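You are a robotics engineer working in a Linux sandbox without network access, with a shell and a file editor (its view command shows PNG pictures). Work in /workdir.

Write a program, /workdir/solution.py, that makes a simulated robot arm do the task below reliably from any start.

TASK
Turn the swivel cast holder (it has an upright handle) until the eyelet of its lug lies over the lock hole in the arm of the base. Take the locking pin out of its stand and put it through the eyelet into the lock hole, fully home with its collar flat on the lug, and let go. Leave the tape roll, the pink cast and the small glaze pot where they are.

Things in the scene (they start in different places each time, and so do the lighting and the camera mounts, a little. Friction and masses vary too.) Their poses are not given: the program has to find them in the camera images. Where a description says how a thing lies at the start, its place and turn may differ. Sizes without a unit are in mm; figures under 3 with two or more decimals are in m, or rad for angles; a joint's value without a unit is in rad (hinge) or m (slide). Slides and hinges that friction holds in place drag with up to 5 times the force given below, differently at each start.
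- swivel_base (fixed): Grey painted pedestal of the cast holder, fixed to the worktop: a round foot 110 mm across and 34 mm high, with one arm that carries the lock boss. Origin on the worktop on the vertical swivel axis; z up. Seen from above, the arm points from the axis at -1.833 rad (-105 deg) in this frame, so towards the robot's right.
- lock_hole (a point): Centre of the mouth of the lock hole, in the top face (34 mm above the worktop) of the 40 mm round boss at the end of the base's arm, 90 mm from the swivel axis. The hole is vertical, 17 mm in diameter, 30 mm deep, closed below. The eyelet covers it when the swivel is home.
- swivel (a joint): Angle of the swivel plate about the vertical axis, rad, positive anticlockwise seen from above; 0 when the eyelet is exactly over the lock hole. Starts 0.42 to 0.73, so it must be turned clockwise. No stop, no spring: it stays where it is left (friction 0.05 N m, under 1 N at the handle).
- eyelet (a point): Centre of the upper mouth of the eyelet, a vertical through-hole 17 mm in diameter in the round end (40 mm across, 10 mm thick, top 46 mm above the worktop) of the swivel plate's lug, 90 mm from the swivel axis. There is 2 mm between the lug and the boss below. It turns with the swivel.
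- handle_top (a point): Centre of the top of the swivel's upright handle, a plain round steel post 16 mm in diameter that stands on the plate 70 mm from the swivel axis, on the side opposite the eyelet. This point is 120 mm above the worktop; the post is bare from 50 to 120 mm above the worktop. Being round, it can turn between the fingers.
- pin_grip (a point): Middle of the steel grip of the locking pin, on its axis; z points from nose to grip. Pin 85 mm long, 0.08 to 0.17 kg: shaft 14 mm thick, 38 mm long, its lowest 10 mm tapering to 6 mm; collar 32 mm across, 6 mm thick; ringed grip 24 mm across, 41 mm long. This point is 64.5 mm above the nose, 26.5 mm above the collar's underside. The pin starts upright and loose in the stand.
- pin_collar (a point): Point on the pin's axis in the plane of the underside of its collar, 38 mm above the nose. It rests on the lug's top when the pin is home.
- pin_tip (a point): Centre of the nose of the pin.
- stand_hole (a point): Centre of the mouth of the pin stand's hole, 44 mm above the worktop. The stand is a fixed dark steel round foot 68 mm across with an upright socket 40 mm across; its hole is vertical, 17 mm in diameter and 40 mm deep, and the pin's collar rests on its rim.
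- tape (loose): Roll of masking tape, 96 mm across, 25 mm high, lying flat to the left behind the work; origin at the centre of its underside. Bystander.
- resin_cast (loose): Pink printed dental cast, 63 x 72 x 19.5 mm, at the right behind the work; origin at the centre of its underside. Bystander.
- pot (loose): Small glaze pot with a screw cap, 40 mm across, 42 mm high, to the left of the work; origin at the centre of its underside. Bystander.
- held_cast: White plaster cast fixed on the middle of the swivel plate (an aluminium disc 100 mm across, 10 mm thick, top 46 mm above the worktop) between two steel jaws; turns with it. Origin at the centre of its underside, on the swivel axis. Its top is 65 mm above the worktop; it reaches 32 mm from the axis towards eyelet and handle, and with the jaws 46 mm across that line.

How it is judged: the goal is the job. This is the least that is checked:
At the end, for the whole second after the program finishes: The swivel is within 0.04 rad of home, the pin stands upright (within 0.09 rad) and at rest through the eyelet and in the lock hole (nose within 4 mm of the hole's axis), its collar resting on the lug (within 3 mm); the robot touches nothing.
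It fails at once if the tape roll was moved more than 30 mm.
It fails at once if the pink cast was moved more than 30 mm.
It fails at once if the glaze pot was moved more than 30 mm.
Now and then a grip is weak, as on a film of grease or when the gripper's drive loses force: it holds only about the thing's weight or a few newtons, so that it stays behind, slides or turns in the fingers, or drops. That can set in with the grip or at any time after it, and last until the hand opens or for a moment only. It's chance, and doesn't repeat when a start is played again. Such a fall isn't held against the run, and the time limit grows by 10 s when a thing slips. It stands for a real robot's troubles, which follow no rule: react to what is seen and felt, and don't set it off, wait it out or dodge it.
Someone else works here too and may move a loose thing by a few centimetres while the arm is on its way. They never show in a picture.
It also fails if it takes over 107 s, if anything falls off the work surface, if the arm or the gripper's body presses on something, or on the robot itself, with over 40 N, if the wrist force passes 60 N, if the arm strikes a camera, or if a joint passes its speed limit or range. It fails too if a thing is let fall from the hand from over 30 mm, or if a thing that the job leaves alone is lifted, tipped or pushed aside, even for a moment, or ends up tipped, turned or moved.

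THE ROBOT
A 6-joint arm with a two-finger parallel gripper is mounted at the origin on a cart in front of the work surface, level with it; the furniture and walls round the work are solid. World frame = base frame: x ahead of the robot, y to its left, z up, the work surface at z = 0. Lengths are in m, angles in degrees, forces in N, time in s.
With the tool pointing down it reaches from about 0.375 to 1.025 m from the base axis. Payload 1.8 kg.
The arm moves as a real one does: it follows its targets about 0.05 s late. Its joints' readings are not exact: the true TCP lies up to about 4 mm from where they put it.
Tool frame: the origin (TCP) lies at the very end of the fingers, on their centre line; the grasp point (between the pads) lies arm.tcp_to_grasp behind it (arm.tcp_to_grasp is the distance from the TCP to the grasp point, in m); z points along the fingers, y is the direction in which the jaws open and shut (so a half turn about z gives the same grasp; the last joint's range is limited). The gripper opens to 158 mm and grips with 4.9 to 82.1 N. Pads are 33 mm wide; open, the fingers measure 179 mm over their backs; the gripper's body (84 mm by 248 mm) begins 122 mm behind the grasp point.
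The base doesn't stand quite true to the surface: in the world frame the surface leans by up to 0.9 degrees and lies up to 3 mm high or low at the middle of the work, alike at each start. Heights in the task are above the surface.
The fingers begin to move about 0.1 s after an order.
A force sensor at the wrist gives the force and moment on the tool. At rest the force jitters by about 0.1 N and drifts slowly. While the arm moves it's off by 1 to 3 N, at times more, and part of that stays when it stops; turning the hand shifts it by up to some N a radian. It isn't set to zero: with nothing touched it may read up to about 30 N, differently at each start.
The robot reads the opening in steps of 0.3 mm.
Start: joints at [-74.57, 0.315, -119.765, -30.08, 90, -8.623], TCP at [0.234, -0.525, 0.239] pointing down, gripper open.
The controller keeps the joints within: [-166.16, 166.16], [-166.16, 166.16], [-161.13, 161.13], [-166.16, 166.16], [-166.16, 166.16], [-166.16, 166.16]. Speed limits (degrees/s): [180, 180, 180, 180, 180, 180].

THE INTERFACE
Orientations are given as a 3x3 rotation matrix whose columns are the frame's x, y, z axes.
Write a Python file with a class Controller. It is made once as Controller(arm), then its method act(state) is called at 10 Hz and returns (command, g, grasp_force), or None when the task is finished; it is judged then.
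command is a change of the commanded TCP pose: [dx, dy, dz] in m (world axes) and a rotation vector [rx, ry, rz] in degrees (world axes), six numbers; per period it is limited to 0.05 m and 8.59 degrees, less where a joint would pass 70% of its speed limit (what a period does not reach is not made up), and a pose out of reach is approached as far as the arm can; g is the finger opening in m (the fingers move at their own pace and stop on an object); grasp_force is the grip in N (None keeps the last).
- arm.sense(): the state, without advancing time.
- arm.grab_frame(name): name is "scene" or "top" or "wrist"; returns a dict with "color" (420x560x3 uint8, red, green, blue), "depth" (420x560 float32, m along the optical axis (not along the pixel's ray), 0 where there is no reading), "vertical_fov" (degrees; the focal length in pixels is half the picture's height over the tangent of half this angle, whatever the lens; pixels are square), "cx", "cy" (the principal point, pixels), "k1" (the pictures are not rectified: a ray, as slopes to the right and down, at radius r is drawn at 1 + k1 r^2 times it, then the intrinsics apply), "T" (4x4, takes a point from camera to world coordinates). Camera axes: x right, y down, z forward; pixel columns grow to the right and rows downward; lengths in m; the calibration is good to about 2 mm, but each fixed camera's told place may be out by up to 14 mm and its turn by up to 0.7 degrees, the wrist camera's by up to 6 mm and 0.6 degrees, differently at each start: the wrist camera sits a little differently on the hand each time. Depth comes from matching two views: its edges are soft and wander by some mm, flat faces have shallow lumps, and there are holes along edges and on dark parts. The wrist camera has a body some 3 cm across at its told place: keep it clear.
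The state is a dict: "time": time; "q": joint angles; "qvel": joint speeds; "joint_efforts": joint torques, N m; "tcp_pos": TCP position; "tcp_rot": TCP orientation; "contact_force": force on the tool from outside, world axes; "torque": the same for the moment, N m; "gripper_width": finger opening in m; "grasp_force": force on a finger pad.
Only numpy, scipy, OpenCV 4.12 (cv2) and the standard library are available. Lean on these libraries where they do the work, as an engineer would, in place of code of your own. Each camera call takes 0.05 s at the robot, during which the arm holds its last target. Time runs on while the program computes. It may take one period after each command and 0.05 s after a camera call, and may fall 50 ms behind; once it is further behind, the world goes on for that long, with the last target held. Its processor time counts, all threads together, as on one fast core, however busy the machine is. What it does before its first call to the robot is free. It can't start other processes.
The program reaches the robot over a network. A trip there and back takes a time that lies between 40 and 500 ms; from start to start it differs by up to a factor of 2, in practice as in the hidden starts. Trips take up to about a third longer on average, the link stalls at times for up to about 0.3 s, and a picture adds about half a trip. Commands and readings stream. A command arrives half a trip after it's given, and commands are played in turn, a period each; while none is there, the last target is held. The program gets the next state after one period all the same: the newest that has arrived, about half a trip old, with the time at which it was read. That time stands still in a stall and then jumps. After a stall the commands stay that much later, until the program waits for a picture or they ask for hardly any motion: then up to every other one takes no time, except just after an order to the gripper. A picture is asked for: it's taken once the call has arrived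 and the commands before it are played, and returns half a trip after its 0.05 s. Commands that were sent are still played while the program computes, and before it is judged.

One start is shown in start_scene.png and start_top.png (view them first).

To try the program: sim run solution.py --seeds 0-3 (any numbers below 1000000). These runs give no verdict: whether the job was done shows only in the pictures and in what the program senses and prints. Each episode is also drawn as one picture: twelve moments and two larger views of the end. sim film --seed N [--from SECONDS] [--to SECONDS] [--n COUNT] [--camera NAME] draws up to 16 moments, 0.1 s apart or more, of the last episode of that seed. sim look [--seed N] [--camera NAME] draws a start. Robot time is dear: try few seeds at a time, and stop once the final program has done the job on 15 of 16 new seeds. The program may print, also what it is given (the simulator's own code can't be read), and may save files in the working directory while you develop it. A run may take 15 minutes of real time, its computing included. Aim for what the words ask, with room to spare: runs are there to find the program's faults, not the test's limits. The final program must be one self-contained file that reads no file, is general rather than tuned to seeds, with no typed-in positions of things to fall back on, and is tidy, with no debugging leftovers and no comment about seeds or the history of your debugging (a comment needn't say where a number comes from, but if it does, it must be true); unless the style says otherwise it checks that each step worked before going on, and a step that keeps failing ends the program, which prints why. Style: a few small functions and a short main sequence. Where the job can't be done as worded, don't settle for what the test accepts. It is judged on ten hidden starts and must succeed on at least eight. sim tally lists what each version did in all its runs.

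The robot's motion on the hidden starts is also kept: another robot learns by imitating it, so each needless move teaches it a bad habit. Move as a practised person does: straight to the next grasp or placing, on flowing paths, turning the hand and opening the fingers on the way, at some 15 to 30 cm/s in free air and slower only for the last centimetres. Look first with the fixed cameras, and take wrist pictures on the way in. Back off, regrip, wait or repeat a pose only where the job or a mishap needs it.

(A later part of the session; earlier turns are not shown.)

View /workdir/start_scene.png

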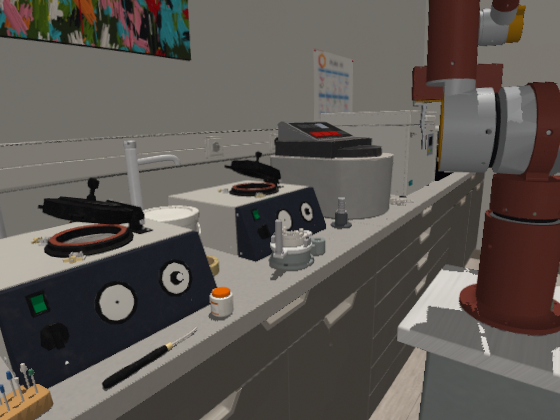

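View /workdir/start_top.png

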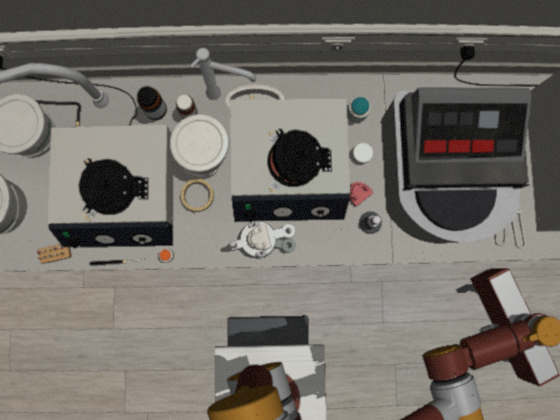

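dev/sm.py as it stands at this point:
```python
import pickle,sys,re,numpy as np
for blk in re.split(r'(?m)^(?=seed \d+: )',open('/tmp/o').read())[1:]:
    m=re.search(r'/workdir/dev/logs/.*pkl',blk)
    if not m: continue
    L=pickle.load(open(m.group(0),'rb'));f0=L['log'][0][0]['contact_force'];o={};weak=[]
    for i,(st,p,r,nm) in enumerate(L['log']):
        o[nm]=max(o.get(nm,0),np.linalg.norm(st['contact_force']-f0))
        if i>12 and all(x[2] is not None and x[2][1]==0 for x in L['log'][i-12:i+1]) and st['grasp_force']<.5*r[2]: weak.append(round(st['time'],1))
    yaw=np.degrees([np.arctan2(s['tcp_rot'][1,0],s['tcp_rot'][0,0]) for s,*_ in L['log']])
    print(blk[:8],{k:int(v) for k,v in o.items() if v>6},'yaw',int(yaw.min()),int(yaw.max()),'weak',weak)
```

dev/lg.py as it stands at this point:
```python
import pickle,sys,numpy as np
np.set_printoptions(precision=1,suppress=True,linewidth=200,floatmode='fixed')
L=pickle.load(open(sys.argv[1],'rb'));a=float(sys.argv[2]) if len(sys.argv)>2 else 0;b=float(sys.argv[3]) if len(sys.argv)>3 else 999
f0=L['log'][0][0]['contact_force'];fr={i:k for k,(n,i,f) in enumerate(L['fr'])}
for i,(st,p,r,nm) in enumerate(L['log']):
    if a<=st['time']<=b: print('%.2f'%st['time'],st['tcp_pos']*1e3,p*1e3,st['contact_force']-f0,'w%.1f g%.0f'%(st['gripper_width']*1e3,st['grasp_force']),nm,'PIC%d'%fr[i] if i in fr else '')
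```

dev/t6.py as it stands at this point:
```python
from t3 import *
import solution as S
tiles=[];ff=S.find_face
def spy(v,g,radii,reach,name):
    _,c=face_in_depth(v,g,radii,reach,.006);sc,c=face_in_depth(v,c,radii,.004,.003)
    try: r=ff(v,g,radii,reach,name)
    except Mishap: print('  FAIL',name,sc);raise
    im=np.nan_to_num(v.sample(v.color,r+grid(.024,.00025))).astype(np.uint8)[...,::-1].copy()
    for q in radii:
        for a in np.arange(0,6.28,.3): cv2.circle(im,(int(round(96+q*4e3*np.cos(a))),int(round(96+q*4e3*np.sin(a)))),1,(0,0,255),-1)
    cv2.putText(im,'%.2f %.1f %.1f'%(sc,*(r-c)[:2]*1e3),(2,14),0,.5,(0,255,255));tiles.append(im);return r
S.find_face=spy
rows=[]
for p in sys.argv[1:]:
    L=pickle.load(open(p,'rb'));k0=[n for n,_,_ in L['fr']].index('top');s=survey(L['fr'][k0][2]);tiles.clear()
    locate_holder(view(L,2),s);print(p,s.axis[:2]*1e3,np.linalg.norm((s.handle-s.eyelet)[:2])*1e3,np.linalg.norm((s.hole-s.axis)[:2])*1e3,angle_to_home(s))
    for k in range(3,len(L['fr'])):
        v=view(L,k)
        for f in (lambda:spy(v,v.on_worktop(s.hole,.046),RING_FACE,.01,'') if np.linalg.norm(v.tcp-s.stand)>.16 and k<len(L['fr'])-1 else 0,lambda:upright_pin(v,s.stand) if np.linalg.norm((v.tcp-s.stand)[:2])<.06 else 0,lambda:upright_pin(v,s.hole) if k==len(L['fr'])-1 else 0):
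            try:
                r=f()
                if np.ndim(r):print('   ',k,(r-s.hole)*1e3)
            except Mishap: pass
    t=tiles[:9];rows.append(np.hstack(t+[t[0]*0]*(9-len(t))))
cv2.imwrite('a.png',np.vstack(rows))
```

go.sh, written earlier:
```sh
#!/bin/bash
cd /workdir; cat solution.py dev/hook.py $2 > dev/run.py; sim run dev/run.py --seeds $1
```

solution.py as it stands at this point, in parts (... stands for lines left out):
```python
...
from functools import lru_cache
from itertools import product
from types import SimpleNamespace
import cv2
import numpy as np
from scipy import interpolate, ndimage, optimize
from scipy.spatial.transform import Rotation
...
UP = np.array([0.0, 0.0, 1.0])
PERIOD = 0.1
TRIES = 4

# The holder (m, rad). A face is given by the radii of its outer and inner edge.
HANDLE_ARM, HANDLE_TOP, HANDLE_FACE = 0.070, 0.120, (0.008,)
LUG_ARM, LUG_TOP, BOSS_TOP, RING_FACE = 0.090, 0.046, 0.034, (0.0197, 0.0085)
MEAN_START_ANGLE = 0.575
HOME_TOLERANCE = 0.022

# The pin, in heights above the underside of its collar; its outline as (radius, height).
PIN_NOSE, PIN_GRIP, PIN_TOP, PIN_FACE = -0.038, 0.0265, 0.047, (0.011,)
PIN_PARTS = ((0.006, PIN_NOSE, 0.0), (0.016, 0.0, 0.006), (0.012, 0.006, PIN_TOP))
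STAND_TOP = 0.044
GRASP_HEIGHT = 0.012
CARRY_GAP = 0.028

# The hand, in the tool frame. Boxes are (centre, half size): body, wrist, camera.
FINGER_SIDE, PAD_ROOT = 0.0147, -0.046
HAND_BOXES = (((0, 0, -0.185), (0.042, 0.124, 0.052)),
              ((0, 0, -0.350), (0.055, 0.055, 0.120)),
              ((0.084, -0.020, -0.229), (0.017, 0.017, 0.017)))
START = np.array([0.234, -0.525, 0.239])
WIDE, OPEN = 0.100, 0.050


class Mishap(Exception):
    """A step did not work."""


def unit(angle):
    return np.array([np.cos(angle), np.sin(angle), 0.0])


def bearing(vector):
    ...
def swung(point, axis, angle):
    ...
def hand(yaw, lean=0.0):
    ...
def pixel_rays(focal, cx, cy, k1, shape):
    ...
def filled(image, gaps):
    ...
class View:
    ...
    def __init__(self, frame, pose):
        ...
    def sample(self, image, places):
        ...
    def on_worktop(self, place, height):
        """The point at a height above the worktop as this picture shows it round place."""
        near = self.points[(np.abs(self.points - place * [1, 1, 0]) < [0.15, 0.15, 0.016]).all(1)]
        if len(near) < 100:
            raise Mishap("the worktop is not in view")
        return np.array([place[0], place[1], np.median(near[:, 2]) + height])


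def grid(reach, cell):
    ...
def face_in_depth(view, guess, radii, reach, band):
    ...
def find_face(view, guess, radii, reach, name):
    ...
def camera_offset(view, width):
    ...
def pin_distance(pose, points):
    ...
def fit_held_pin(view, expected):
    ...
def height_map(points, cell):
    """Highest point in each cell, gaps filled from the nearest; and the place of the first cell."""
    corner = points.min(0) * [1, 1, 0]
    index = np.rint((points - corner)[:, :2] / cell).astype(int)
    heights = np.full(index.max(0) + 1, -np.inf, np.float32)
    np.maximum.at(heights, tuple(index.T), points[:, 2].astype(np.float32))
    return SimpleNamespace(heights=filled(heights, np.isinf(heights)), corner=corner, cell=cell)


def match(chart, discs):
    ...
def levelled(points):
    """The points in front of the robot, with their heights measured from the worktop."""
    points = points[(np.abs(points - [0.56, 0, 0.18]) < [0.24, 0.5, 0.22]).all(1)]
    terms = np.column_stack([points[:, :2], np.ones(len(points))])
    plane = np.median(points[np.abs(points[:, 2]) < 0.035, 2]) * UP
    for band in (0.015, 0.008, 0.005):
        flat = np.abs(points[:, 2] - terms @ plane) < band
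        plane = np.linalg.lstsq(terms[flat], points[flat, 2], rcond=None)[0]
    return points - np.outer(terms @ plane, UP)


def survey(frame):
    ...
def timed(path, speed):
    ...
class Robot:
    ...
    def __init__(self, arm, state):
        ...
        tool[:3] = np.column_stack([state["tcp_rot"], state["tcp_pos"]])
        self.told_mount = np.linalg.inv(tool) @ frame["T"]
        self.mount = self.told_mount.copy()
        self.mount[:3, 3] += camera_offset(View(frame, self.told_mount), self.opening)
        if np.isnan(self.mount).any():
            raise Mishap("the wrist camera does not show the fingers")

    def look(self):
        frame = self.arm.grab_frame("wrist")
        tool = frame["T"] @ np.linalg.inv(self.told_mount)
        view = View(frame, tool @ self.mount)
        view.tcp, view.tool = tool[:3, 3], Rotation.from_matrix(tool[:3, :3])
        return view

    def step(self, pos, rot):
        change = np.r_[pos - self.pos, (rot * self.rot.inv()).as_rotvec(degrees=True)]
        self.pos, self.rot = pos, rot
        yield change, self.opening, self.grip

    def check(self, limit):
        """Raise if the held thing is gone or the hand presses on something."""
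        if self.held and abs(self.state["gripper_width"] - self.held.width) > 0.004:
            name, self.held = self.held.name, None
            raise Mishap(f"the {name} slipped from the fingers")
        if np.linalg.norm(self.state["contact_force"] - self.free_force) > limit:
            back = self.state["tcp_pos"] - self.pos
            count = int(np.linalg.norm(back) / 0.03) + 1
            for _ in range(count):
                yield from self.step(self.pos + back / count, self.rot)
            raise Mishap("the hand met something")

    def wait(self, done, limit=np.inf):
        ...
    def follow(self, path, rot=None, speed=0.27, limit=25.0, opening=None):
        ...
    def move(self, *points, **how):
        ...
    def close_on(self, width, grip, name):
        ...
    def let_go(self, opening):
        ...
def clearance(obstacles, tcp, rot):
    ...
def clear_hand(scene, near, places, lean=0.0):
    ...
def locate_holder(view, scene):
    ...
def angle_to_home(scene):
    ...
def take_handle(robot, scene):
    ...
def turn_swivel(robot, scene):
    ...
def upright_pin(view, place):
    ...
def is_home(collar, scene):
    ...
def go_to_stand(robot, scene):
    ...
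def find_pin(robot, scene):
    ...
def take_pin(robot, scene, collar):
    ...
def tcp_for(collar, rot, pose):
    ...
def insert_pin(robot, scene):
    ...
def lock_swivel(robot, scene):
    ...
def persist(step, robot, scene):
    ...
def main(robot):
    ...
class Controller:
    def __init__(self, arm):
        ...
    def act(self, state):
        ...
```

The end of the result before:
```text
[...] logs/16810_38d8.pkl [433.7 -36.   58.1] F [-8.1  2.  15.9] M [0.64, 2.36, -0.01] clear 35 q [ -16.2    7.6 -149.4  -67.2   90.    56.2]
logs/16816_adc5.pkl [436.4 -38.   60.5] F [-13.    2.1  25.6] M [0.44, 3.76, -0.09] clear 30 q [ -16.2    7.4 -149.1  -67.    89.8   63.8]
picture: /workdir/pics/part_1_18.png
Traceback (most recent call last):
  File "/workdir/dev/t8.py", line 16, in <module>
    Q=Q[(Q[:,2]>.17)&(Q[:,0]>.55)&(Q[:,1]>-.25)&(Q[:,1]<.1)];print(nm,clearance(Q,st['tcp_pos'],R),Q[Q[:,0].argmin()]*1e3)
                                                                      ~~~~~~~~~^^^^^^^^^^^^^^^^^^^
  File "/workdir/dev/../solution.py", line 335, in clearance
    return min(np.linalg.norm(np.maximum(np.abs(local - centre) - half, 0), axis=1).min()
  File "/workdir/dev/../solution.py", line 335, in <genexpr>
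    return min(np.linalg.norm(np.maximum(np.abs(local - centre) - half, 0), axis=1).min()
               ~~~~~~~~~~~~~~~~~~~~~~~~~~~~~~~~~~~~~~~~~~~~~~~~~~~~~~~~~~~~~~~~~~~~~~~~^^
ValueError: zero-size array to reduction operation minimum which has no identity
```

```bash
cd /workdir; python3 - <<'E'
s=open('solution.py').read()
s=s[:s.index('    def check(self, limit):')]
s=s.replace('''PIN_NOSE, PIN_GRIP, PIN_TOP, PIN_FACE = -0.038, 0.0265, 0.047, (0.011,)''','''PIN_NOSE, PIN_TOP, PIN_FACE, PIN_WIDTH = -0.038, 0.047, (0.011,), 0.024''')
s=s.replace('''HOME_TOLERANCE = 0.022''','''HOME_TOLERANCE = 0.025''').replace('TRIES = 4','TRIES = 3')
s=s.replace('''STAND_TOP = 0.044
GRASP_HEIGHT = 0.012
CARRY_GAP = 0.028
''','''STAND_TOP = 0.044
GRASP_HEIGHT = 0.013  # fingertips above the collar's underside
CARRY_GAP = 0.028  # nose above the lug
''')
s=s.replace('''WIDE, OPEN = 0.100, 0.050
''','''WIDE, OPEN = 0.100, 0.056

# Light grips (N): the fingers give way before the wrist is overloaded.
HANDLE_GRIP, PIN_GRIP = 8.0, 16.0
''')
s+='''    @property
    def force(self):
        return np.linalg.norm(self.state["contact_force"] - self.free_force)

    def check(self, limit):
        """Raise if the grip fails or the hand presses on something."""
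        held, state = self.held, self.state
        if held and abs(state["gripper_width"] - held.width) > 0.004:
            self.held = None
            if state["gripper_width"] > held.width:
                raise Mishap(f"the {held.name} resists and forces the fingers open")
            raise Mishap(f"the {held.name} slipped from the fingers")
        barely_moved = held and np.linalg.norm(self.pos - held.place) < 0.025
        if barely_moved and state["time"] > held.since + 0.08 and state["grasp_force"] < self.grip / 4:
            self.held = None
            raise Mishap(f"the grip on the {held.name} is weak")
        if self.force > limit:
            back = state["tcp_pos"] - self.pos
            back *= 1 + 0.002 / np.linalg.norm(back)
            for pos in np.linspace(self.pos, self.pos + back, int(np.linalg.norm(back) / 0.03) + 2)[1:]:
                yield from self.step(pos, self.rot)
            yield from self.wait(lambda _: self.force < limit / 2)
            raise Mishap("the hand met something")

    def wait(self, done):
        """Hold still until done(state); returns whether that came about."""
        for _ in range(15):
            yield from self.step(self.pos, self.rot)
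            if done(self.state):
                return True
        return False

    def follow(self, path, rot=None, opening=None, speed=0.27, limit=25.0):
        """Run along a dense path, turning the hand and setting the fingers on the way."""
        clock, start = timed(path, speed), self.rot
        turn = np.zeros(3) if rot is None else (rot * start.inv()).as_rotvec()
        steps = int(max(clock[-1], np.linalg.norm(turn) / 0.9) / PERIOD) + 1
        for share in np.arange(1, steps + 1) / steps:
            if opening and share > 0.4:
                self.opening = opening
            pos = np.array([np.interp(share * clock[-1], clock, c) for c in path.T])
            turned = np.clip((share - 0.15) / 0.7, 0, 1)
            yield from self.step(pos, Rotation.from_rotvec(turn * turned ** 2 * (3 - 2 * turned)) * start)
            yield from self.check(limit)

    def move(self, *points, **how):
        """Go by way of the points to the last one, rounding the corners."""
        degree = min(len(points), 2)
        knots = np.pad(np.linspace(0, 1, len(points) + 2 - degree), degree, "edge")
        curve = interpolate.BSpline(knots, np.array([self.pos, *points]), degree)
        yield from self.follow(curve(np.linspace(0, 1, 200)), **how)

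    def close_on(self, name, width, grip):
        self.opening, self.grip = 0.0, grip
        yield from self.wait(lambda s: s["gripper_width"] < width + 0.001)
        if abs(self.state["gripper_width"] - width) > 0.004:
            raise Mishap(f"the fingers did not close on the {name}")
        self.held = SimpleNamespace(name=name, width=width, place=self.pos, since=self.state["time"])

    def let_go(self, opening):
        width = self.state["gripper_width"]
        self.opening, self.held = opening, None
        if not (yield from self.wait(lambda s: s["gripper_width"] > min(width + 0.003, opening - 0.003))):
            raise Mishap("the fingers did not open")


def clearance(obstacles, tcp, rot):
    local = rot.inv().apply(obstacles - tcp)
    return min(np.linalg.norm(np.maximum(np.abs(local - centre) - half, 0), axis=1).min()
               for centre, half in HAND_BOXES)


def clear_hand(scene, yaw, places, leans=(0.0,)):
    """The hand, turned little from yaw and leant little, that is clear of the surroundings at the TCP's places."""
    obstacles = scene.obstacles[np.linalg.norm(scene.obstacles - places[0], axis=1) < 0.36]
    options = product([yaw, *np.radians(np.arange(-130, 31, 5))], leans)
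    best, least = None, np.inf
    for effort, option in sorted((abs(y - yaw) + 3 * abs(lean), (y, lean)) for y, lean in options):
        if effort > least:
            break
        room = min(clearance(obstacles, tcp, hand(*option)) for tcp in places)
        cost = effort + 80 * max(0.022 - room, 0)
        if room > 0.006 and cost < least:
            best, least = hand(*option), cost
    if best is None:
        raise Mishap("there is no room for the hand")
    return best


# ---------------------------------------------------------------- the swivel

def locate_holder(view, scene):
    """Replace the rough places by those in a wrist picture."""
    handle = find_face(view, view.on_worktop(scene.handle, HANDLE_TOP), HANDLE_FACE, 0.04, "handle")
    shift = flat(handle - scene.handle)
    eyelet = find_face(view, view.on_worktop(scene.eyelet + shift, LUG_TOP), RING_FACE, 0.035, "eyelet")
    if abs(np.linalg.norm(flat(handle - eyelet)) - HANDLE_ARM - LUG_ARM) > 0.006:
        raise Mishap("the handle and the eyelet do not fit together")
    if scene.hole is None:
        axis = (LUG_ARM * handle + HANDLE_ARM * eyelet) / (HANDLE_ARM + LUG_ARM)
        guess = view.on_worktop(swung(eyelet, axis, -MEAN_START_ANGLE), BOSS_TOP)
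        scene.hole = find_face(view, guess, RING_FACE, 0.022, "lock hole")
        shift = flat(axis - scene.axis)
        scene.axis, scene.stand, scene.obstacles = axis, scene.stand + shift, scene.obstacles + shift
    scene.handle, scene.eyelet = handle, eyelet


def angle_to_home(scene):
    angle = bearing(scene.hole - scene.axis) - bearing(scene.eyelet - scene.axis)
    return (angle + np.pi) % (2 * np.pi) - np.pi


def take_handle(robot, scene):
    above = flat(0.7 * scene.handle + 0.3 * scene.axis) + (HANDLE_TOP + 0.045) * UP
    via = flat(robot.pos + above) / 2 + max(robot.pos[2], above[2]) * UP
    rot = hand(bearing(scene.eyelet - scene.axis)) if scene.hole is None else robot.rot
    yield from robot.move(via, above, rot=rot, opening=WIDE)
    locate_holder(robot.look(), scene)
    grasp = scene.handle - 0.017 * UP
    ends = [grasp, swung(grasp, scene.axis, angle_to_home(scene))]
    # The jaws push along the handle's path, turned just enough to keep the eyelet in view at home.
    rot = clear_hand(scene, bearing(scene.hole - scene.axis) + 0.38, ends)
    robot.opening = 0.04
    yield from robot.move(grasp + 0.045 * UP, grasp, rot=rot)
    yield from robot.close_on("handle", 2 * HANDLE_FACE[0], HANDLE_GRIP)


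def turn_swivel(robot, scene):
    """Take the handle and swing it until the eyelet is seen over the lock hole."""
    yield from take_handle(robot, scene)
    angle = angle_to_home(scene)
    for _ in range(TRIES):
        arc = np.array([swung(robot.pos, scene.axis, a) for a in np.linspace(0, angle, 60)])
        yield from robot.follow(arc, speed=0.08)
        yield from robot.step(robot.pos, robot.rot)
        expected = swung(scene.eyelet, scene.axis, angle_to_home(scene))
        scene.eyelet = find_face(robot.look(), expected, RING_FACE, 0.02, "eyelet")
        scene.handle, rest = robot.pos, angle_to_home(scene)
        print("off", rest)
        if abs(rest) < HOME_TOLERANCE:
            yield from robot.let_go(0.032)
            return
        # Turning back first has to take up the slack in the arm.
        angle = rest + (np.copysign(0.03, rest) if rest * angle < 0 else 0)
    raise Mishap("the swivel does not come home")


# ---------------------------------------------------------------- the pin

def upright_pin(view, place):
    """The collar of a pin that stands at place, at whatever depth; None if there is none."""
    heights = view.points[(np.linalg.norm(flat(view.points - place), axis=1) < 0.02)
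                          & (view.points[:, 2] < view.tcp[2] - 0.006), 2]
    if np.sum(heights > STAND_TOP + PIN_TOP - 0.015) < 30:
        return None
    return find_face(view, flat(place) + np.percentile(heights, 90) * UP, PIN_FACE, 0.02, "pin") - PIN_TOP * UP


def is_home(collar, scene):
    return (collar is not None and np.linalg.norm(flat(collar - scene.eyelet)) < 0.006
            and abs(collar[2] - scene.eyelet[2]) < 0.002)


def hand_for_pin(robot, scene, collar):
    return clear_hand(scene, robot.yaw, [collar + GRASP_HEIGHT * UP], leans=(0.0, 0.1, 0.2, 0.3))


def find_pin(robot, scene):
    """The collar of the pin, looked for in the stand and in the eyelet, the nearer first after a mishap."""
    places = [scene.stand + STAND_TOP * UP, scene.eyelet]
    if scene.pin_taken:
        places.sort(key=lambda place: np.linalg.norm(place - robot.pos))
    for place in places:
        above = place + 0.09 * UP
        if np.linalg.norm(flat(above - robot.pos)) > 0.04:
            rise = flat(robot.pos) + (HANDLE_TOP + 0.03) * UP
            yield from robot.move(rise, 0.8 * rise + 0.2 * above, above + 0.02 * UP, above,
                                  rot=hand_for_pin(robot, scene, place), opening=OPEN)
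        collar = upright_pin(robot.look(), place)
        if collar is not None:
            return collar
    raise Hopeless("the pin stands neither in its stand nor in the eyelet")


def take_pin(robot, scene, collar):
    rot = hand_for_pin(robot, scene, collar)
    lean = np.arcsin(rot.apply([1, 0, 0])[2])
    grasp = collar + (GRASP_HEIGHT + FINGER_SIDE * np.sin(lean)) * UP
    robot.opening, scene.pin_taken = OPEN, True
    yield from robot.move(grasp + 0.06 * UP, grasp + 0.04 * UP, grasp, rot=rot)
    yield from robot.close_on("pin", PIN_WIDTH, PIN_GRIP)
    scene.pin_in_hand = np.array([*rot.inv().apply(collar - grasp)[::2], lean])


def tcp_for(collar, rot, pose):
    return collar - rot.apply([pose[0], 0, pose[1]])


def carry_pin(robot, scene):
    """Lift the pin straight out, bring it over the eyelet and measure both."""
    pose = scene.pin_in_hand
    rot = clear_hand(scene, robot.yaw, [scene.eyelet + GRASP_HEIGHT * UP], leans=(pose[2],))
    # A leant hand holds the pin a little aside, or the collar would hide the eyelet.
    aside = -0.11 * max(pose[2], 0) * flat(rot.apply([1, 0, 0]))
    above = tcp_for(scene.eyelet + aside + (CARRY_GAP - PIN_NOSE) * UP, rot, pose)
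    lift = flat(robot.pos) + (above[2] + 0.012) * UP
    yield from robot.move(np.maximum(robot.pos, lift - 0.03 * UP), lift, 0.7 * lift + 0.3 * above, above, rot=rot)
    view = robot.look()
    scene.pin_in_hand = fit_held_pin(view, pose)
    eyelet = find_face(view, scene.eyelet, RING_FACE, 0.008, "eyelet")
    print("held", pose, scene.pin_in_hand, "eyelet moved", eyelet - scene.eyelet)
    scene.hole, scene.eyelet = scene.hole + eyelet - scene.eyelet, eyelet


def insert_pin(robot, scene):
    """Lower the pin, upright, midway between the axes of the two holes; let go and withdraw."""
    pose = scene.pin_in_hand
    rot = hand(robot.yaw, pose[2])
    if (rot * robot.rot.inv()).magnitude() < 0.035:
        rot = robot.rot
    seat = tcp_for(swung(scene.eyelet, scene.axis, angle_to_home(scene) / 2), rot, pose)
    if rot is not robot.rot:
        yield from robot.move(seat + 0.055 * UP, rot=rot, speed=0.05)
    try:
        yield from robot.move(np.minimum(seat + 0.056 * UP, flat(seat) + robot.pos[2] * UP), seat + 0.046 * UP,
                              seat + 0.002 * UP, speed=0.05, limit=15.0)
        yield from robot.move(seat + 0.0005 * UP, speed=0.008)
        yield from robot.wait(lambda s: s["tcp_pos"][2] < seat[2] + 0.003 or robot.force > 15.0)
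    except Mishap as why:
        print("insertion", why)
    if robot.state["tcp_pos"][2] > seat[2] + 0.014:
        raise Mishap("the pin did not go in")
    yield from robot.let_go(OPEN)
    yield from robot.move(robot.pos + 0.06 * UP)


def lock_swivel(robot, scene):
    """Bring the pin from wherever it stands until it is seen home."""
    if not robot.held:
        collar = yield from find_pin(robot, scene)
        if is_home(collar, scene):
            return
        yield from take_pin(robot, scene, collar)
    yield from carry_pin(robot, scene)
    yield from insert_pin(robot, scene)
    collar = upright_pin(robot.look(), scene.eyelet)
    print("collar", collar - scene.eyelet)
    if not is_home(collar, scene):
        raise Mishap("the pin is not home")


# ---------------------------------------------------------------- the job

def withdraw(robot, opening):
    """After a mishap: keep hold of the pin, or else free the hand and raise it."""
    if robot.held and robot.held.name == "pin":
        return
    yield from robot.let_go(opening)
    if robot.pos[2] < HANDLE_TOP + 0.01:
        yield from robot.move(flat(robot.pos) + (HANDLE_TOP + 0.02) * UP, limit=40.0)


def persist(step, opening, robot, scene):
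    for _ in range(TRIES):
        try:
            return (yield from step(robot, scene))
        except Mishap as why:
            print(f"{robot.state['time']:.1f} s, {step.__name__}: {why}")
            yield from withdraw(robot, opening)
    raise Hopeless(f"{step.__name__} failed {TRIES} times")


def main(robot):
    scene = survey(robot.arm.grab_frame("top"))
    yield from persist(turn_swivel, 0.04, robot, scene)
    yield from persist(lock_swivel, OPEN, robot, scene)
    print("The pin is home.")


class Controller:
    def __init__(self, arm):
        self.arm, self.robot, self.job = arm, None, None

    def act(self, state):
        try:
            if self.robot is None:
                self.robot = Robot(self.arm, state)
                self.job = main(self.robot)
            self.robot.state = state
            return next(self.job, None)
        except (Mishap, Hopeless) as why:
            print("Giving up:", why)
            return None
'''
s=s.replace('''    """A step did not work."""
''','''    """A step did not work and may be tried again."""


class Hopeless(Exception):
    """Trying again would not help."""


def flat(vector):
    return vector * [1, 1, 0]
''')
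s=s.replace('''    def look(self):''','''    @property
    def yaw(self):
        return bearing(self.rot.apply([1, 0, 0]))

    def look(self):''')
s=s.replace("place * [1, 1, 0]","flat(place)").replace("points.min(0) * [1, 1, 0]","flat(points.min(0))")
s=s.replace('''        flat = np.abs(points[:, 2] - terms @ plane) < band
        plane = np.linalg.lstsq(terms[flat], points[flat, 2], rcond=None)[0]''','''        near = np.abs(points[:, 2] - terms @ plane) < band
        plane = np.linalg.lstsq(terms[near], points[near, 2], rcond=None)[0]''')
s=s.replace("[::5])","[::5], pin_taken=False, pin_in_hand=None)")
open('solution.py','w').write(s)
E
dev/go.sh 12,17,19,21 | tee /tmp/o | grep -v drawn; python3 dev/sm.py
```

```text
seed 12: ran (19.62 s, 0.12 s of it while the program computed)
  peaks (forces smoothed over 0.04 s; joint_speed as a share of its limit): {'wrist_N': 40.09, 'joint_speed': 0.26}
  printed:
    off -0.018490081258446533
    held [0.    0.013 0.   ] [-0.0023  0.0118 -0.0129] eyelet moved [-0.0006  0.0006 -0.0001]
    insertion the hand met something
    collar [ 0.0004 -0.0004  0.0002]
    The pin is home.
    /workdir/dev/logs/17140_01fa.pkl
seed 17: ran (22.71 s, 0.17 s of it while the program computed)
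  peaks (forces smoothed over 0.04 s; joint_speed as a share of its limit): {'wrist_N': 10.16, 'joint_speed': 0.26}
  printed:
    off -0.025534232875259022
    off 0.014391121578770871
    held [0.    0.013 0.   ] [-0.0006  0.0118 -0.0018] eyelet moved [ 0.0006 -0.0006 -0.0008]
    collar [ 0.0016 -0.002   0.0003]
    The pin is home.
    /workdir/dev/logs/17140_7182.pkl
seed 19: ran (20.92 s, 0.22 s of it while the program computed)
  peaks (forces smoothed over 0.04 s; joint_speed as a share of its limit): {'wrist_N': 12.44, 'joint_speed': 0.26}
  printed:
    off -0.01950425374108722
    held [-0.0032  0.0156  0.2   ] [-0.0041  0.0147  0.1866] eyelet moved [-0.001   0.0016 -0.0012]
    collar [ 0.0012 -0.0008 -0.0002]
    The pin is home.
    /workdir/dev/logs/17140_27db.pkl
seed 21: ran (23.74 s, 0.31 s of it while the program computed)
  peaks (forces smoothed over 0.04 s; joint_speed as a share of its limit): {'wrist_N': 10.79, 'joint_speed': 0.25}
  printed:
    off -0.0169536321067012
    held [-0.0032  0.0156  0.2   ] [-0.0043  0.0147  0.1816] eyelet moved [-0.0014 -0.0004 -0.0011]
    collar [ 0.0004 -0.0008 -0.0002]
    The pin is home.
    /workdir/dev/logs/17140_b038.pkl
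4 run
seed 12: {'take_handle': 7, 'turn_swivel': 8, 'let_go': 6, 'insert_pin': 37} yaw -86 -65 weak []
seed 17: {'turn_swivel': 9, 'let_go': 7, 'carry_pin': 7} yaw -87 -65 weak []
seed 19: {'take_handle': 10, 'turn_swivel': 13, 'let_go': 10} yaw -84 -65 weak []
seed 21: {'turn_swivel': 11, 'let_go': 9, 'find_pin': 7} yaw -87 -65 weak []
```

```bash
cd /workdir/dev; python3 lg.py logs/17140_01fa.pkl 11.5; python3 t6.py logs/17140*
```

View /workdir/dev/a.png

```text
11.51 [ 434.9 -170.0   65.1] [ 435.2 -168.8   56.7] [-0.5 -0.2 -0.6] w56.0 g0 close_on 
11.61 [ 434.9 -170.0   59.1] [ 435.2 -168.8   56.7] [-0.4  0.5 -0.4] w56.0 g0 close_on 
11.70 [ 435.1 -170.1   56.4] [ 435.2 -168.8   56.7] [-0.1  0.6 -0.7] w56.0 g0 close_on 
11.80 [ 435.4 -170.2   56.1] [ 435.2 -168.8   56.7] [-0.1  0.5 -0.2] w56.0 g0 close_on 
11.85 [ 435.4 -170.4   56.3] [ 435.2 -168.8   56.7] [-0.6 -0.2  0.2] w52.5 g0 close_on 
11.99 [ 435.4 -170.2   56.2] [ 435.2 -168.8   57.9] [-0.2 -0.2 -0.4] w23.7 g16 carry_pin 
12.11 [ 435.4 -169.7   56.2] [ 435.2 -168.8   61.8] [-0.3 -0.2  0.7] w23.7 g16 carry_pin 
12.18 [ 435.5 -169.5   56.2] [ 435.2 -168.8   71.7] [-0.4 -0.4  0.9] w23.7 g16 carry_pin 
12.28 [ 435.5 -169.3   56.2] [ 435.2 -168.8   87.3] [-0.4 -0.4  1.2] w23.7 g16 carry_pin 
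12.40 [ 435.4 -169.0   56.3] [ 435.2 -168.8  104.5] [ 0.2 -0.4 -2.3] w23.7 g16 carry_pin 
12.49 [ 434.6 -168.8   59.3] [ 435.2 -168.8  118.4] [ 1.8 -1.3 -1.3] w23.7 g16 carry_pin 
12.57 [ 433.8 -168.0   65.0] [ 435.2 -167.8  128.8] [ 3.5 -1.9 -4.0] w23.7 g16 carry_pin 
12.71 [ 433.8 -167.7   85.4] [ 435.0 -160.9  135.2] [ 1.1 -0.1 -0.3] w23.7 g16 carry_pin 
12.80 [ 431.6 -166.2   99.3] [ 434.8 -146.4  137.2] [-1.9  0.6 -1.5] w23.7 g16 carry_pin 
12.88 [ 432.8 -166.5  111.2] [ 434.4 -126.0  135.9] [1.1 0.6 0.2] w23.7 g16 carry_pin 
13.00 [ 432.8 -165.6  125.2] [ 433.9 -100.5  134.1] [ 0.2 -0.4 -1.9] w23.7 g16 carry_pin 
13.11 [ 433.1 -158.4  132.3] [433.5 -75.5 132.4] [-0.2  1.4 -0.9] w23.7 g16 carry_pin 
13.20 [ 435.6 -148.2  136.5] [433.1 -53.8 131.0] [ 0.7 -0.6 -1.6] w23.7 g16 carry_pin 
13.28 [ 437.6 -133.3  138.3] [432.7 -35.5 129.7] [ 1.5 -1.6 -0.4] w23.7 g16 carry_pin 
13.37 [ 434.8 -112.5  134.7] [432.5 -20.5 128.7] [ 0.1  0.0 -2.5] w23.7 g16 carry_pin 
13.47 [433.0 -84.0 131.9] [432.2  -8.9 127.9] [-0.4 -0.6 -2.4] w23.7 g16 carry_pin 
13.60 [432.2 -55.4 129.9] [432.1  -0.7 127.3] [ 0.5 -0.1 -2.5] w23.7 g16 carry_pin 
13.70 [432.0 -36.5 128.8] [432.0   4.0 127.0] [-1.1 -0.5 -1.2] w23.7 g16 carry_pin 
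13.79 [431.6 -22.3 127.8] [432.0   5.2 126.9] [-0.7 -0.3 -1.1] w23.7 g16 carry_pin 
13.91 [431.8  -8.4 127.3] [432.0   6.3 126.9] [-0.7  0.1 -1.1] w23.7 g16 carry_pin 
13.97 [432.3  -2.6 127.6] [431.9   7.5 126.8] [ 0.3  0.7 -1.8] w23.7 g16 carry_pin 
14.10 [432.6   3.9 127.7] [431.6   7.1 123.7] [ 0.1  0.4 -1.1] w23.7 g16 insert_pin PIC5
14.64 [432.4   7.4 126.4] [431.2   6.6 119.1] [-0.2  0.1 -1.6] w23.7 g16 insert_pin 
14.73 [432.4   7.5 126.3] [430.8   6.2 114.4] [-0.2  0.2 -1.5] w23.7 g16 insert_pin 
14.82 [432.9   7.3 126.2] [430.7   6.0 109.6] [-0.1 -0.0 -0.3] w23.7 g16 insert_pin 
14.93 [432.4   7.3 122.1] [430.7   6.0 104.9] [-0.6 -0.1 -0.8] w23.7 g16 insert_pin 
15.02 [431.1   7.4 116.8] [430.7   6.0 100.2] [-0.4 -0.9 -2.5] w23.7 g16 insert_pin 
15.12 [430.1   7.6 112.3] [430.7   6.0  95.4] [-1.1  0.1 -3.2] w23.7 g16 insert_pin 
15.24 [431.9   6.9 108.7] [430.7   6.0  90.7] [-0.1 -1.0 -1.2] w23.7 g16 insert_pin 
15.32 [431.1   7.9 104.5] [430.7   6.0  86.0] [ 0.5  1.4 -2.1] w23.7 g16 insert_pin 
15.41 [431.1   7.4 100.5] [430.7   6.0  81.3] [-0.1  1.2 -1.7] w23.7 g16 insert_pin 
15.54 [431.3   6.6  94.3] [430.7   6.0  76.5] [-0.1  0.2 -1.5] w23.7 g16 insert_pin 
15.62 [431.2   6.3  90.3] [430.7   6.0  71.8] [-0.5  0.1 -1.4] w23.7 g16 insert_pin 
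15.73 [431.3   6.0  85.2] [430.7   6.0  67.1] [-0.2  0.1 -1.4] w23.7 g16 insert_pin 
15.84 [431.3   5.9  80.1] [430.7   6.0  63.0] [-0.9 -0.1 -1.5] w23.7 g16 insert_pin 
15.93 [431.0   6.0  75.6] [430.7   6.0  61.5] [-0.6  0.4 -1.6] w23.7 g16 insert_pin 
16.01 [431.1   6.0  72.1] [430.7   6.0  60.8] [-0.1  0.7 -1.1] w23.7 g16 insert_pin 
16.13 [431.1   6.0  66.2] [430.7   6.0  60.0] [-0.6  0.4 -1.6] w23.7 g16 insert_pin 
16.24 [431.9   5.5  62.8] [432.7   5.2  64.6] [-12.3   1.9  21.9] w23.7 g16 insert_pin 
16.33 [432.6   5.2  62.6] [432.7   5.2  64.6] [-17.1   2.1  29.7] w23.7 g16 insert_pin 
16.41 [432.7   5.1  62.5] [432.7   5.2  64.6] [-18.5   2.6  31.3] w23.7 g16 insert_pin 
16.53 [432.8   4.8  61.8] [432.7   5.2  64.6] [-19.3   2.5  32.5] w23.7 g16 insert_pin 
16.63 [432.0   5.0  62.3] [432.7   5.2  64.6] [-0.1 -0.2 -1.2] w23.7 g16 let_go 
16.73 [431.7   5.3  62.2] [432.7   5.2  64.6] [-0.5  0.3  2.0] w23.7 g16 let_go 
16.83 [431.8   5.2  62.3] [432.7   5.2  64.6] [0.0 0.4 1.1] w23.7 g16 let_go 
16.93 [431.5   5.1  62.3] [432.7   5.2  64.6] [-0.0  0.0 -1.0] w23.7 g16 let_go 
17.03 [431.8   5.1  62.9] [432.7   5.2  67.3] [-0.5 -0.1 -0.1] w30.1 g0 insert_pin 
17.12 [433.0   4.9  63.9] [432.7   5.2  74.7] [-0.2  0.1  0.1] w50.3 g0 insert_pin 
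17.23 [433.1   4.9  64.1] [432.7   5.2  86.8] [-0.3  0.2 -0.1] w55.4 g0 insert_pin 
17.33 [432.7   4.9  64.0] [432.7   5.2  99.9] [-0.1  0.4 -0.5] w56.0 g0 insert_pin 
17.43 [432.1   5.3  66.4] [432.7   5.2 110.2] [ 0.0  0.9 -0.4] w56.0 g0 insert_pin 
17.54 [432.0   5.5  74.7] [432.7   5.2 117.8] [ 0.6  1.7 -0.7] w56.0 g0 insert_pin 
17.62 [432.1   5.2  85.0] [432.7   5.2 122.5] [-0.6  0.4 -0.3] w56.0 g0 insert_pin 
17.73 [432.8   4.9 100.0] [432.7   5.2 124.6] [-0.9 -1.3 -0.2] w56.0 g0 insert_pin 
17.83 [433.2   4.5 110.9] [432.7   5.2 124.6] [-1.3 -2.3 -0.1] w56.0 g0 main PIC6
logs/17140_01fa.pkl [458.4  92.4] 158.32434960675448 89.05316184360025 -0.5345106090498701
    3 [ 1.4 -0.4 12.7]
    4 [   4.8 -176.7    8.6]
    5 [ 0.8  0.2 12.6]
    6 [ 1.2 -0.2 12.8]
logs/17140_27db.pkl [476.2   0.3] 158.96221759642572 89.8591913649953 -0.460663703760547
    3 [ 1.8 -0.4 12.2]
    4 [  30.  -234.7    6. ]
    5 [ 0.8  1.6 11.1]
    6 [ 1.8  0.8 10.9]
logs/17140_7182.pkl [461.8  49.2] 159.387273167105 90.15885993076603 -0.6384647445295855
    3 [ 2.6  0.4 13.1]
    4 [-0.6  2.2 13.1]
    5 [  58.3 -247.1    7.7]
    6 [-0.   1.6 12.3]
    7 [ 1.6 -0.4 12.5]
logs/17140_b038.pkl [471.8  38.5] 158.9901307288801 89.34666271713095 -0.6224045857833267
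    3 [ 1.6  0.6 12.3]
    4 [  23.8 -286.4    5.7]
    5 [ 0.4  0.2 11.3]
    6 [ 0.8 -0.8 11.1]
```

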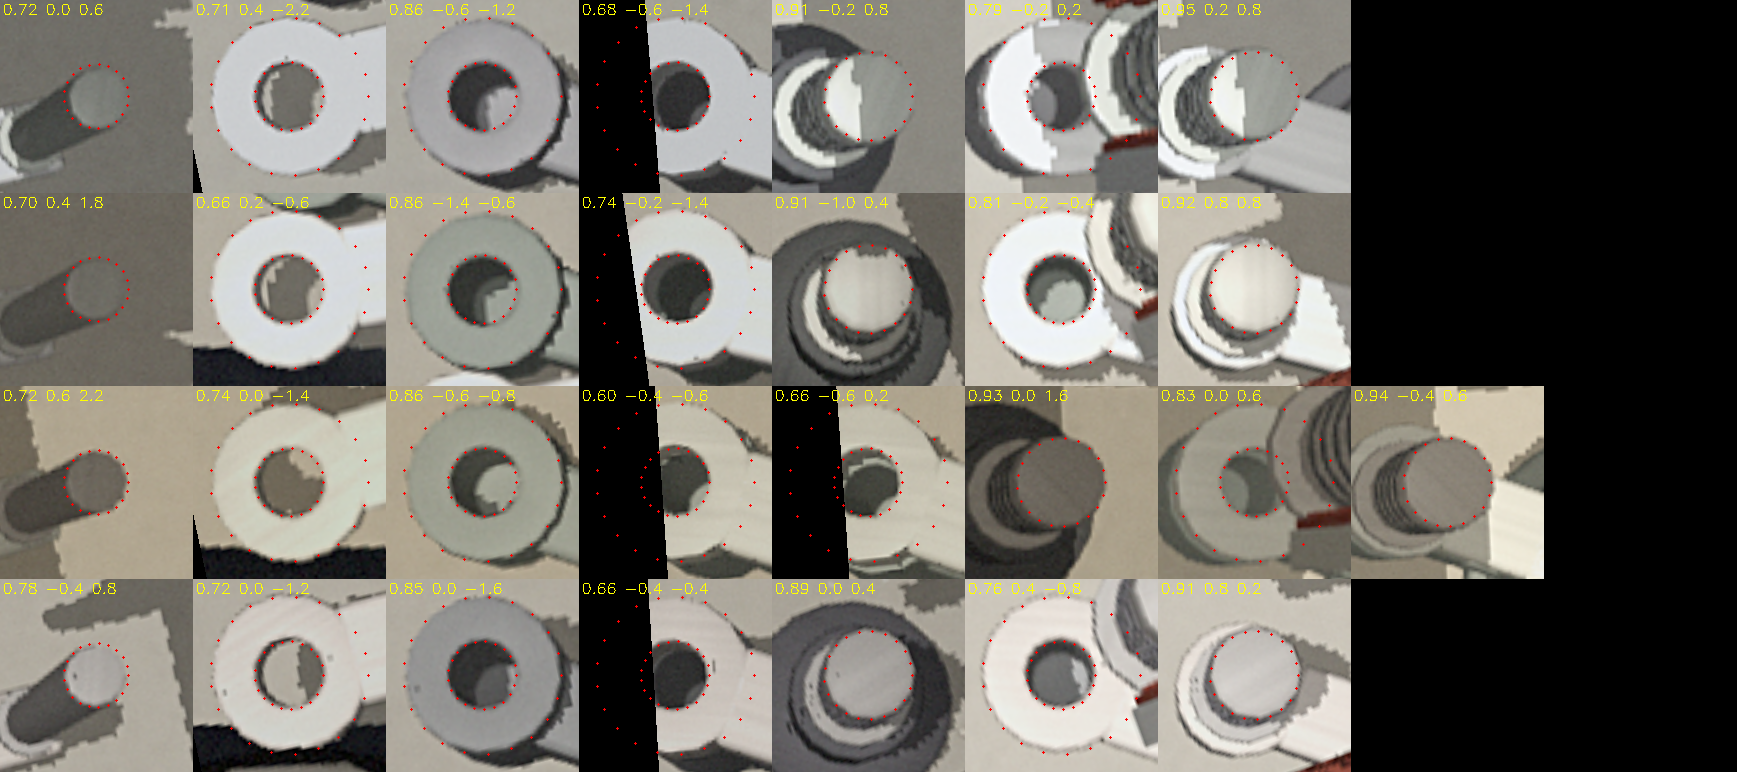

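```bash
cd /workdir; sed -i 's/HANDLE_GRIP, PIN_GRIP = 8.0, 16.0/HANDLE_GRIP, PIN_GRIP = 8.0, 13.0/; s/scene.axis) + 0.38, ends/scene.axis) + 0.46, ends/; s/^    angle = angle_to_home(scene)$/    angle = angle_to_home(scene) - 0.008/' solution.py; dev/go.sh 30-37 | tee /tmp/o | grep -v drawn; python3 dev/sm.py
```

```text
seed 30: ran (21.72 s, 0.95 s of it while the program computed)
  peaks (forces smoothed over 0.04 s; joint_speed as a share of its limit): {'wrist_N': 10.67, 'joint_speed': 0.26}
  printed:
    off 0.012420925480621126
    held [0.    0.013 0.   ] [-0.0024  0.0121 -0.0157] eyelet moved [-0.0008 -0.0002 -0.0009]
    collar [ 0.002  -0.0014  0.0001]
    The pin is home.
    /workdir/dev/logs/17235_e0c8.pkl
seed 31: ran (21.23 s, 1.41 s of it while the program computed)
  peaks (forces smoothed over 0.04 s; joint_speed as a share of its limit): {'wrist_N': 13.08, 'joint_speed': 0.26}
  printed:
    off -0.030541674129254126
    off 0.007095931874617101
    held [-0.0014  0.0144  0.1   ] [-0.0017  0.0135  0.0578] eyelet moved [-0.0002 -0.0002 -0.0008]
    collar [ 0.0016 -0.002  -0.0001]
    The pin is home.
    /workdir/dev/logs/17235_4646.pkl
seed 32: ran (27.29 s, 1.07 s of it while the program computed)
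  peaks (forces smoothed over 0.04 s; joint_speed as a share of its limit): {'wrist_N': 20.61, 'joint_speed': 0.23}
  printed:
    off -0.058941082832069114
    off 0.07723399248552365
    off -0.009902401128089267
    16.4 s, lock_swivel: the pin slipped from the fingers
    held [0.    0.013 0.   ] [-0.0013  0.0119 -0.0253] eyelet moved [0.0008 0.0006 0.    ]
    collar [ 0.0006 -0.0008  0.0003]
    The pin is home.
    /workdir/dev/logs/17236_0518.pkl
seed 33: ran (21.8 s, 0.68 s of it while the program computed)
  peaks (forces smoothed over 0.04 s; joint_speed as a share of its limit): {'wrist_N': 10.9, 'joint_speed': 0.23}
  printed:
    off -0.016637573860547317
    held [0.    0.013 0.   ] [-0.0012  0.0121 -0.0322] eyelet moved [ 0.0006 -0.0004 -0.0005]
    collar [-0.002  -0.0008  0.0001]
    The pin is home.
    /workdir/dev/logs/17235_7014.pkl
seed 34: ran (22.44 s, 0.21 s of it while the program computed)
  peaks (forces smoothed over 0.04 s; joint_speed as a share of its limit): {'wrist_N': 9.76, 'joint_speed': 0.24}
  printed:
    off -0.02024605593792117
    held [0.    0.013 0.   ] [-0.0015  0.0121 -0.0421] eyelet moved [-0.0016 -0.0012 -0.0007]
    collar [ 0.0002 -0.0004  0.0001]
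    The pin is home.
    /workdir/dev/logs/17304_7db1.pkl
seed 35: ran (21.43 s, 0.53 s of it while the program computed)
  peaks (forces smoothed over 0.04 s; joint_speed as a share of its limit): {'wrist_N': 12.42, 'joint_speed': 0.28}
  printed:
    off -0.022663808800329477
    held [-0.     0.013  0.   ] [-0.0009  0.0124 -0.014 ] eyelet moved [-0.0032  0.      0.0004]
    collar [-0. -0.  0.]
    The pin is home.
    /workdir/dev/logs/17305_cc75.pkl
seed 36: ran (20.55 s)
  peaks (forces smoothed over 0.04 s; joint_speed as a share of its limit): {'wrist_N': 14.34, 'joint_speed': 0.22}
  printed:
    off 0.00431638713385496
    held [0.    0.013 0.   ] [-0.0022  0.0116 -0.011 ] eyelet moved [-0.0004  0.0004 -0.0012]
    collar [-0.0002 -0.0002  0.0001]
    The pin is home.
    /workdir/dev/logs/17312_03fa.pkl
seed 37: ran (22.77 s, 0.1 s of it while the program computed)
  peaks (forces smoothed over 0.04 s; joint_speed as a share of its limit): {'wrist_N': 12.29, 'joint_speed': 0.24}
  printed:
    off -0.020668744026038244
    held [-0.0032  0.0156  0.2   ] [-0.0035  0.0146  0.1661] eyelet moved [-0.0008 -0.     -0.0014]
    collar [ 0.0004  0.0002 -0.0001]
    The pin is home.
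    /workdir/dev/logs/17336_5560.pkl
8 run
seed 30: {'turn_swivel': 9, 'let_go': 8} yaw -77 -61 weak []
seed 31: {'take_handle': 6, 'turn_swivel': 14, 'let_go': 9} yaw -79 -59 weak []
seed 32: {'take_handle': 6, 'turn_swivel': 19, 'let_go': 11, 'carry_pin': 10} yaw -73 -63 weak [16.2, 16.3]
seed 33: {'turn_swivel': 9, 'let_go': 10, 'find_pin': 11} yaw -81 -65 weak []
seed 34: {'turn_swivel': 10, 'let_go': 8, 'find_pin': 6, 'carry_pin': 6} yaw -76 -65 weak []
seed 35: {'take_handle': 10, 'turn_swivel': 14, 'let_go': 9, 'carry_pin': 7} yaw -74 -49 weak []
seed 36: {'take_handle': 8, 'turn_swivel': 10, 'let_go': 15} yaw -78 -65 weak []
seed 37: {'turn_swivel': 13, 'let_go': 9} yaw -76 -65 weak []
```

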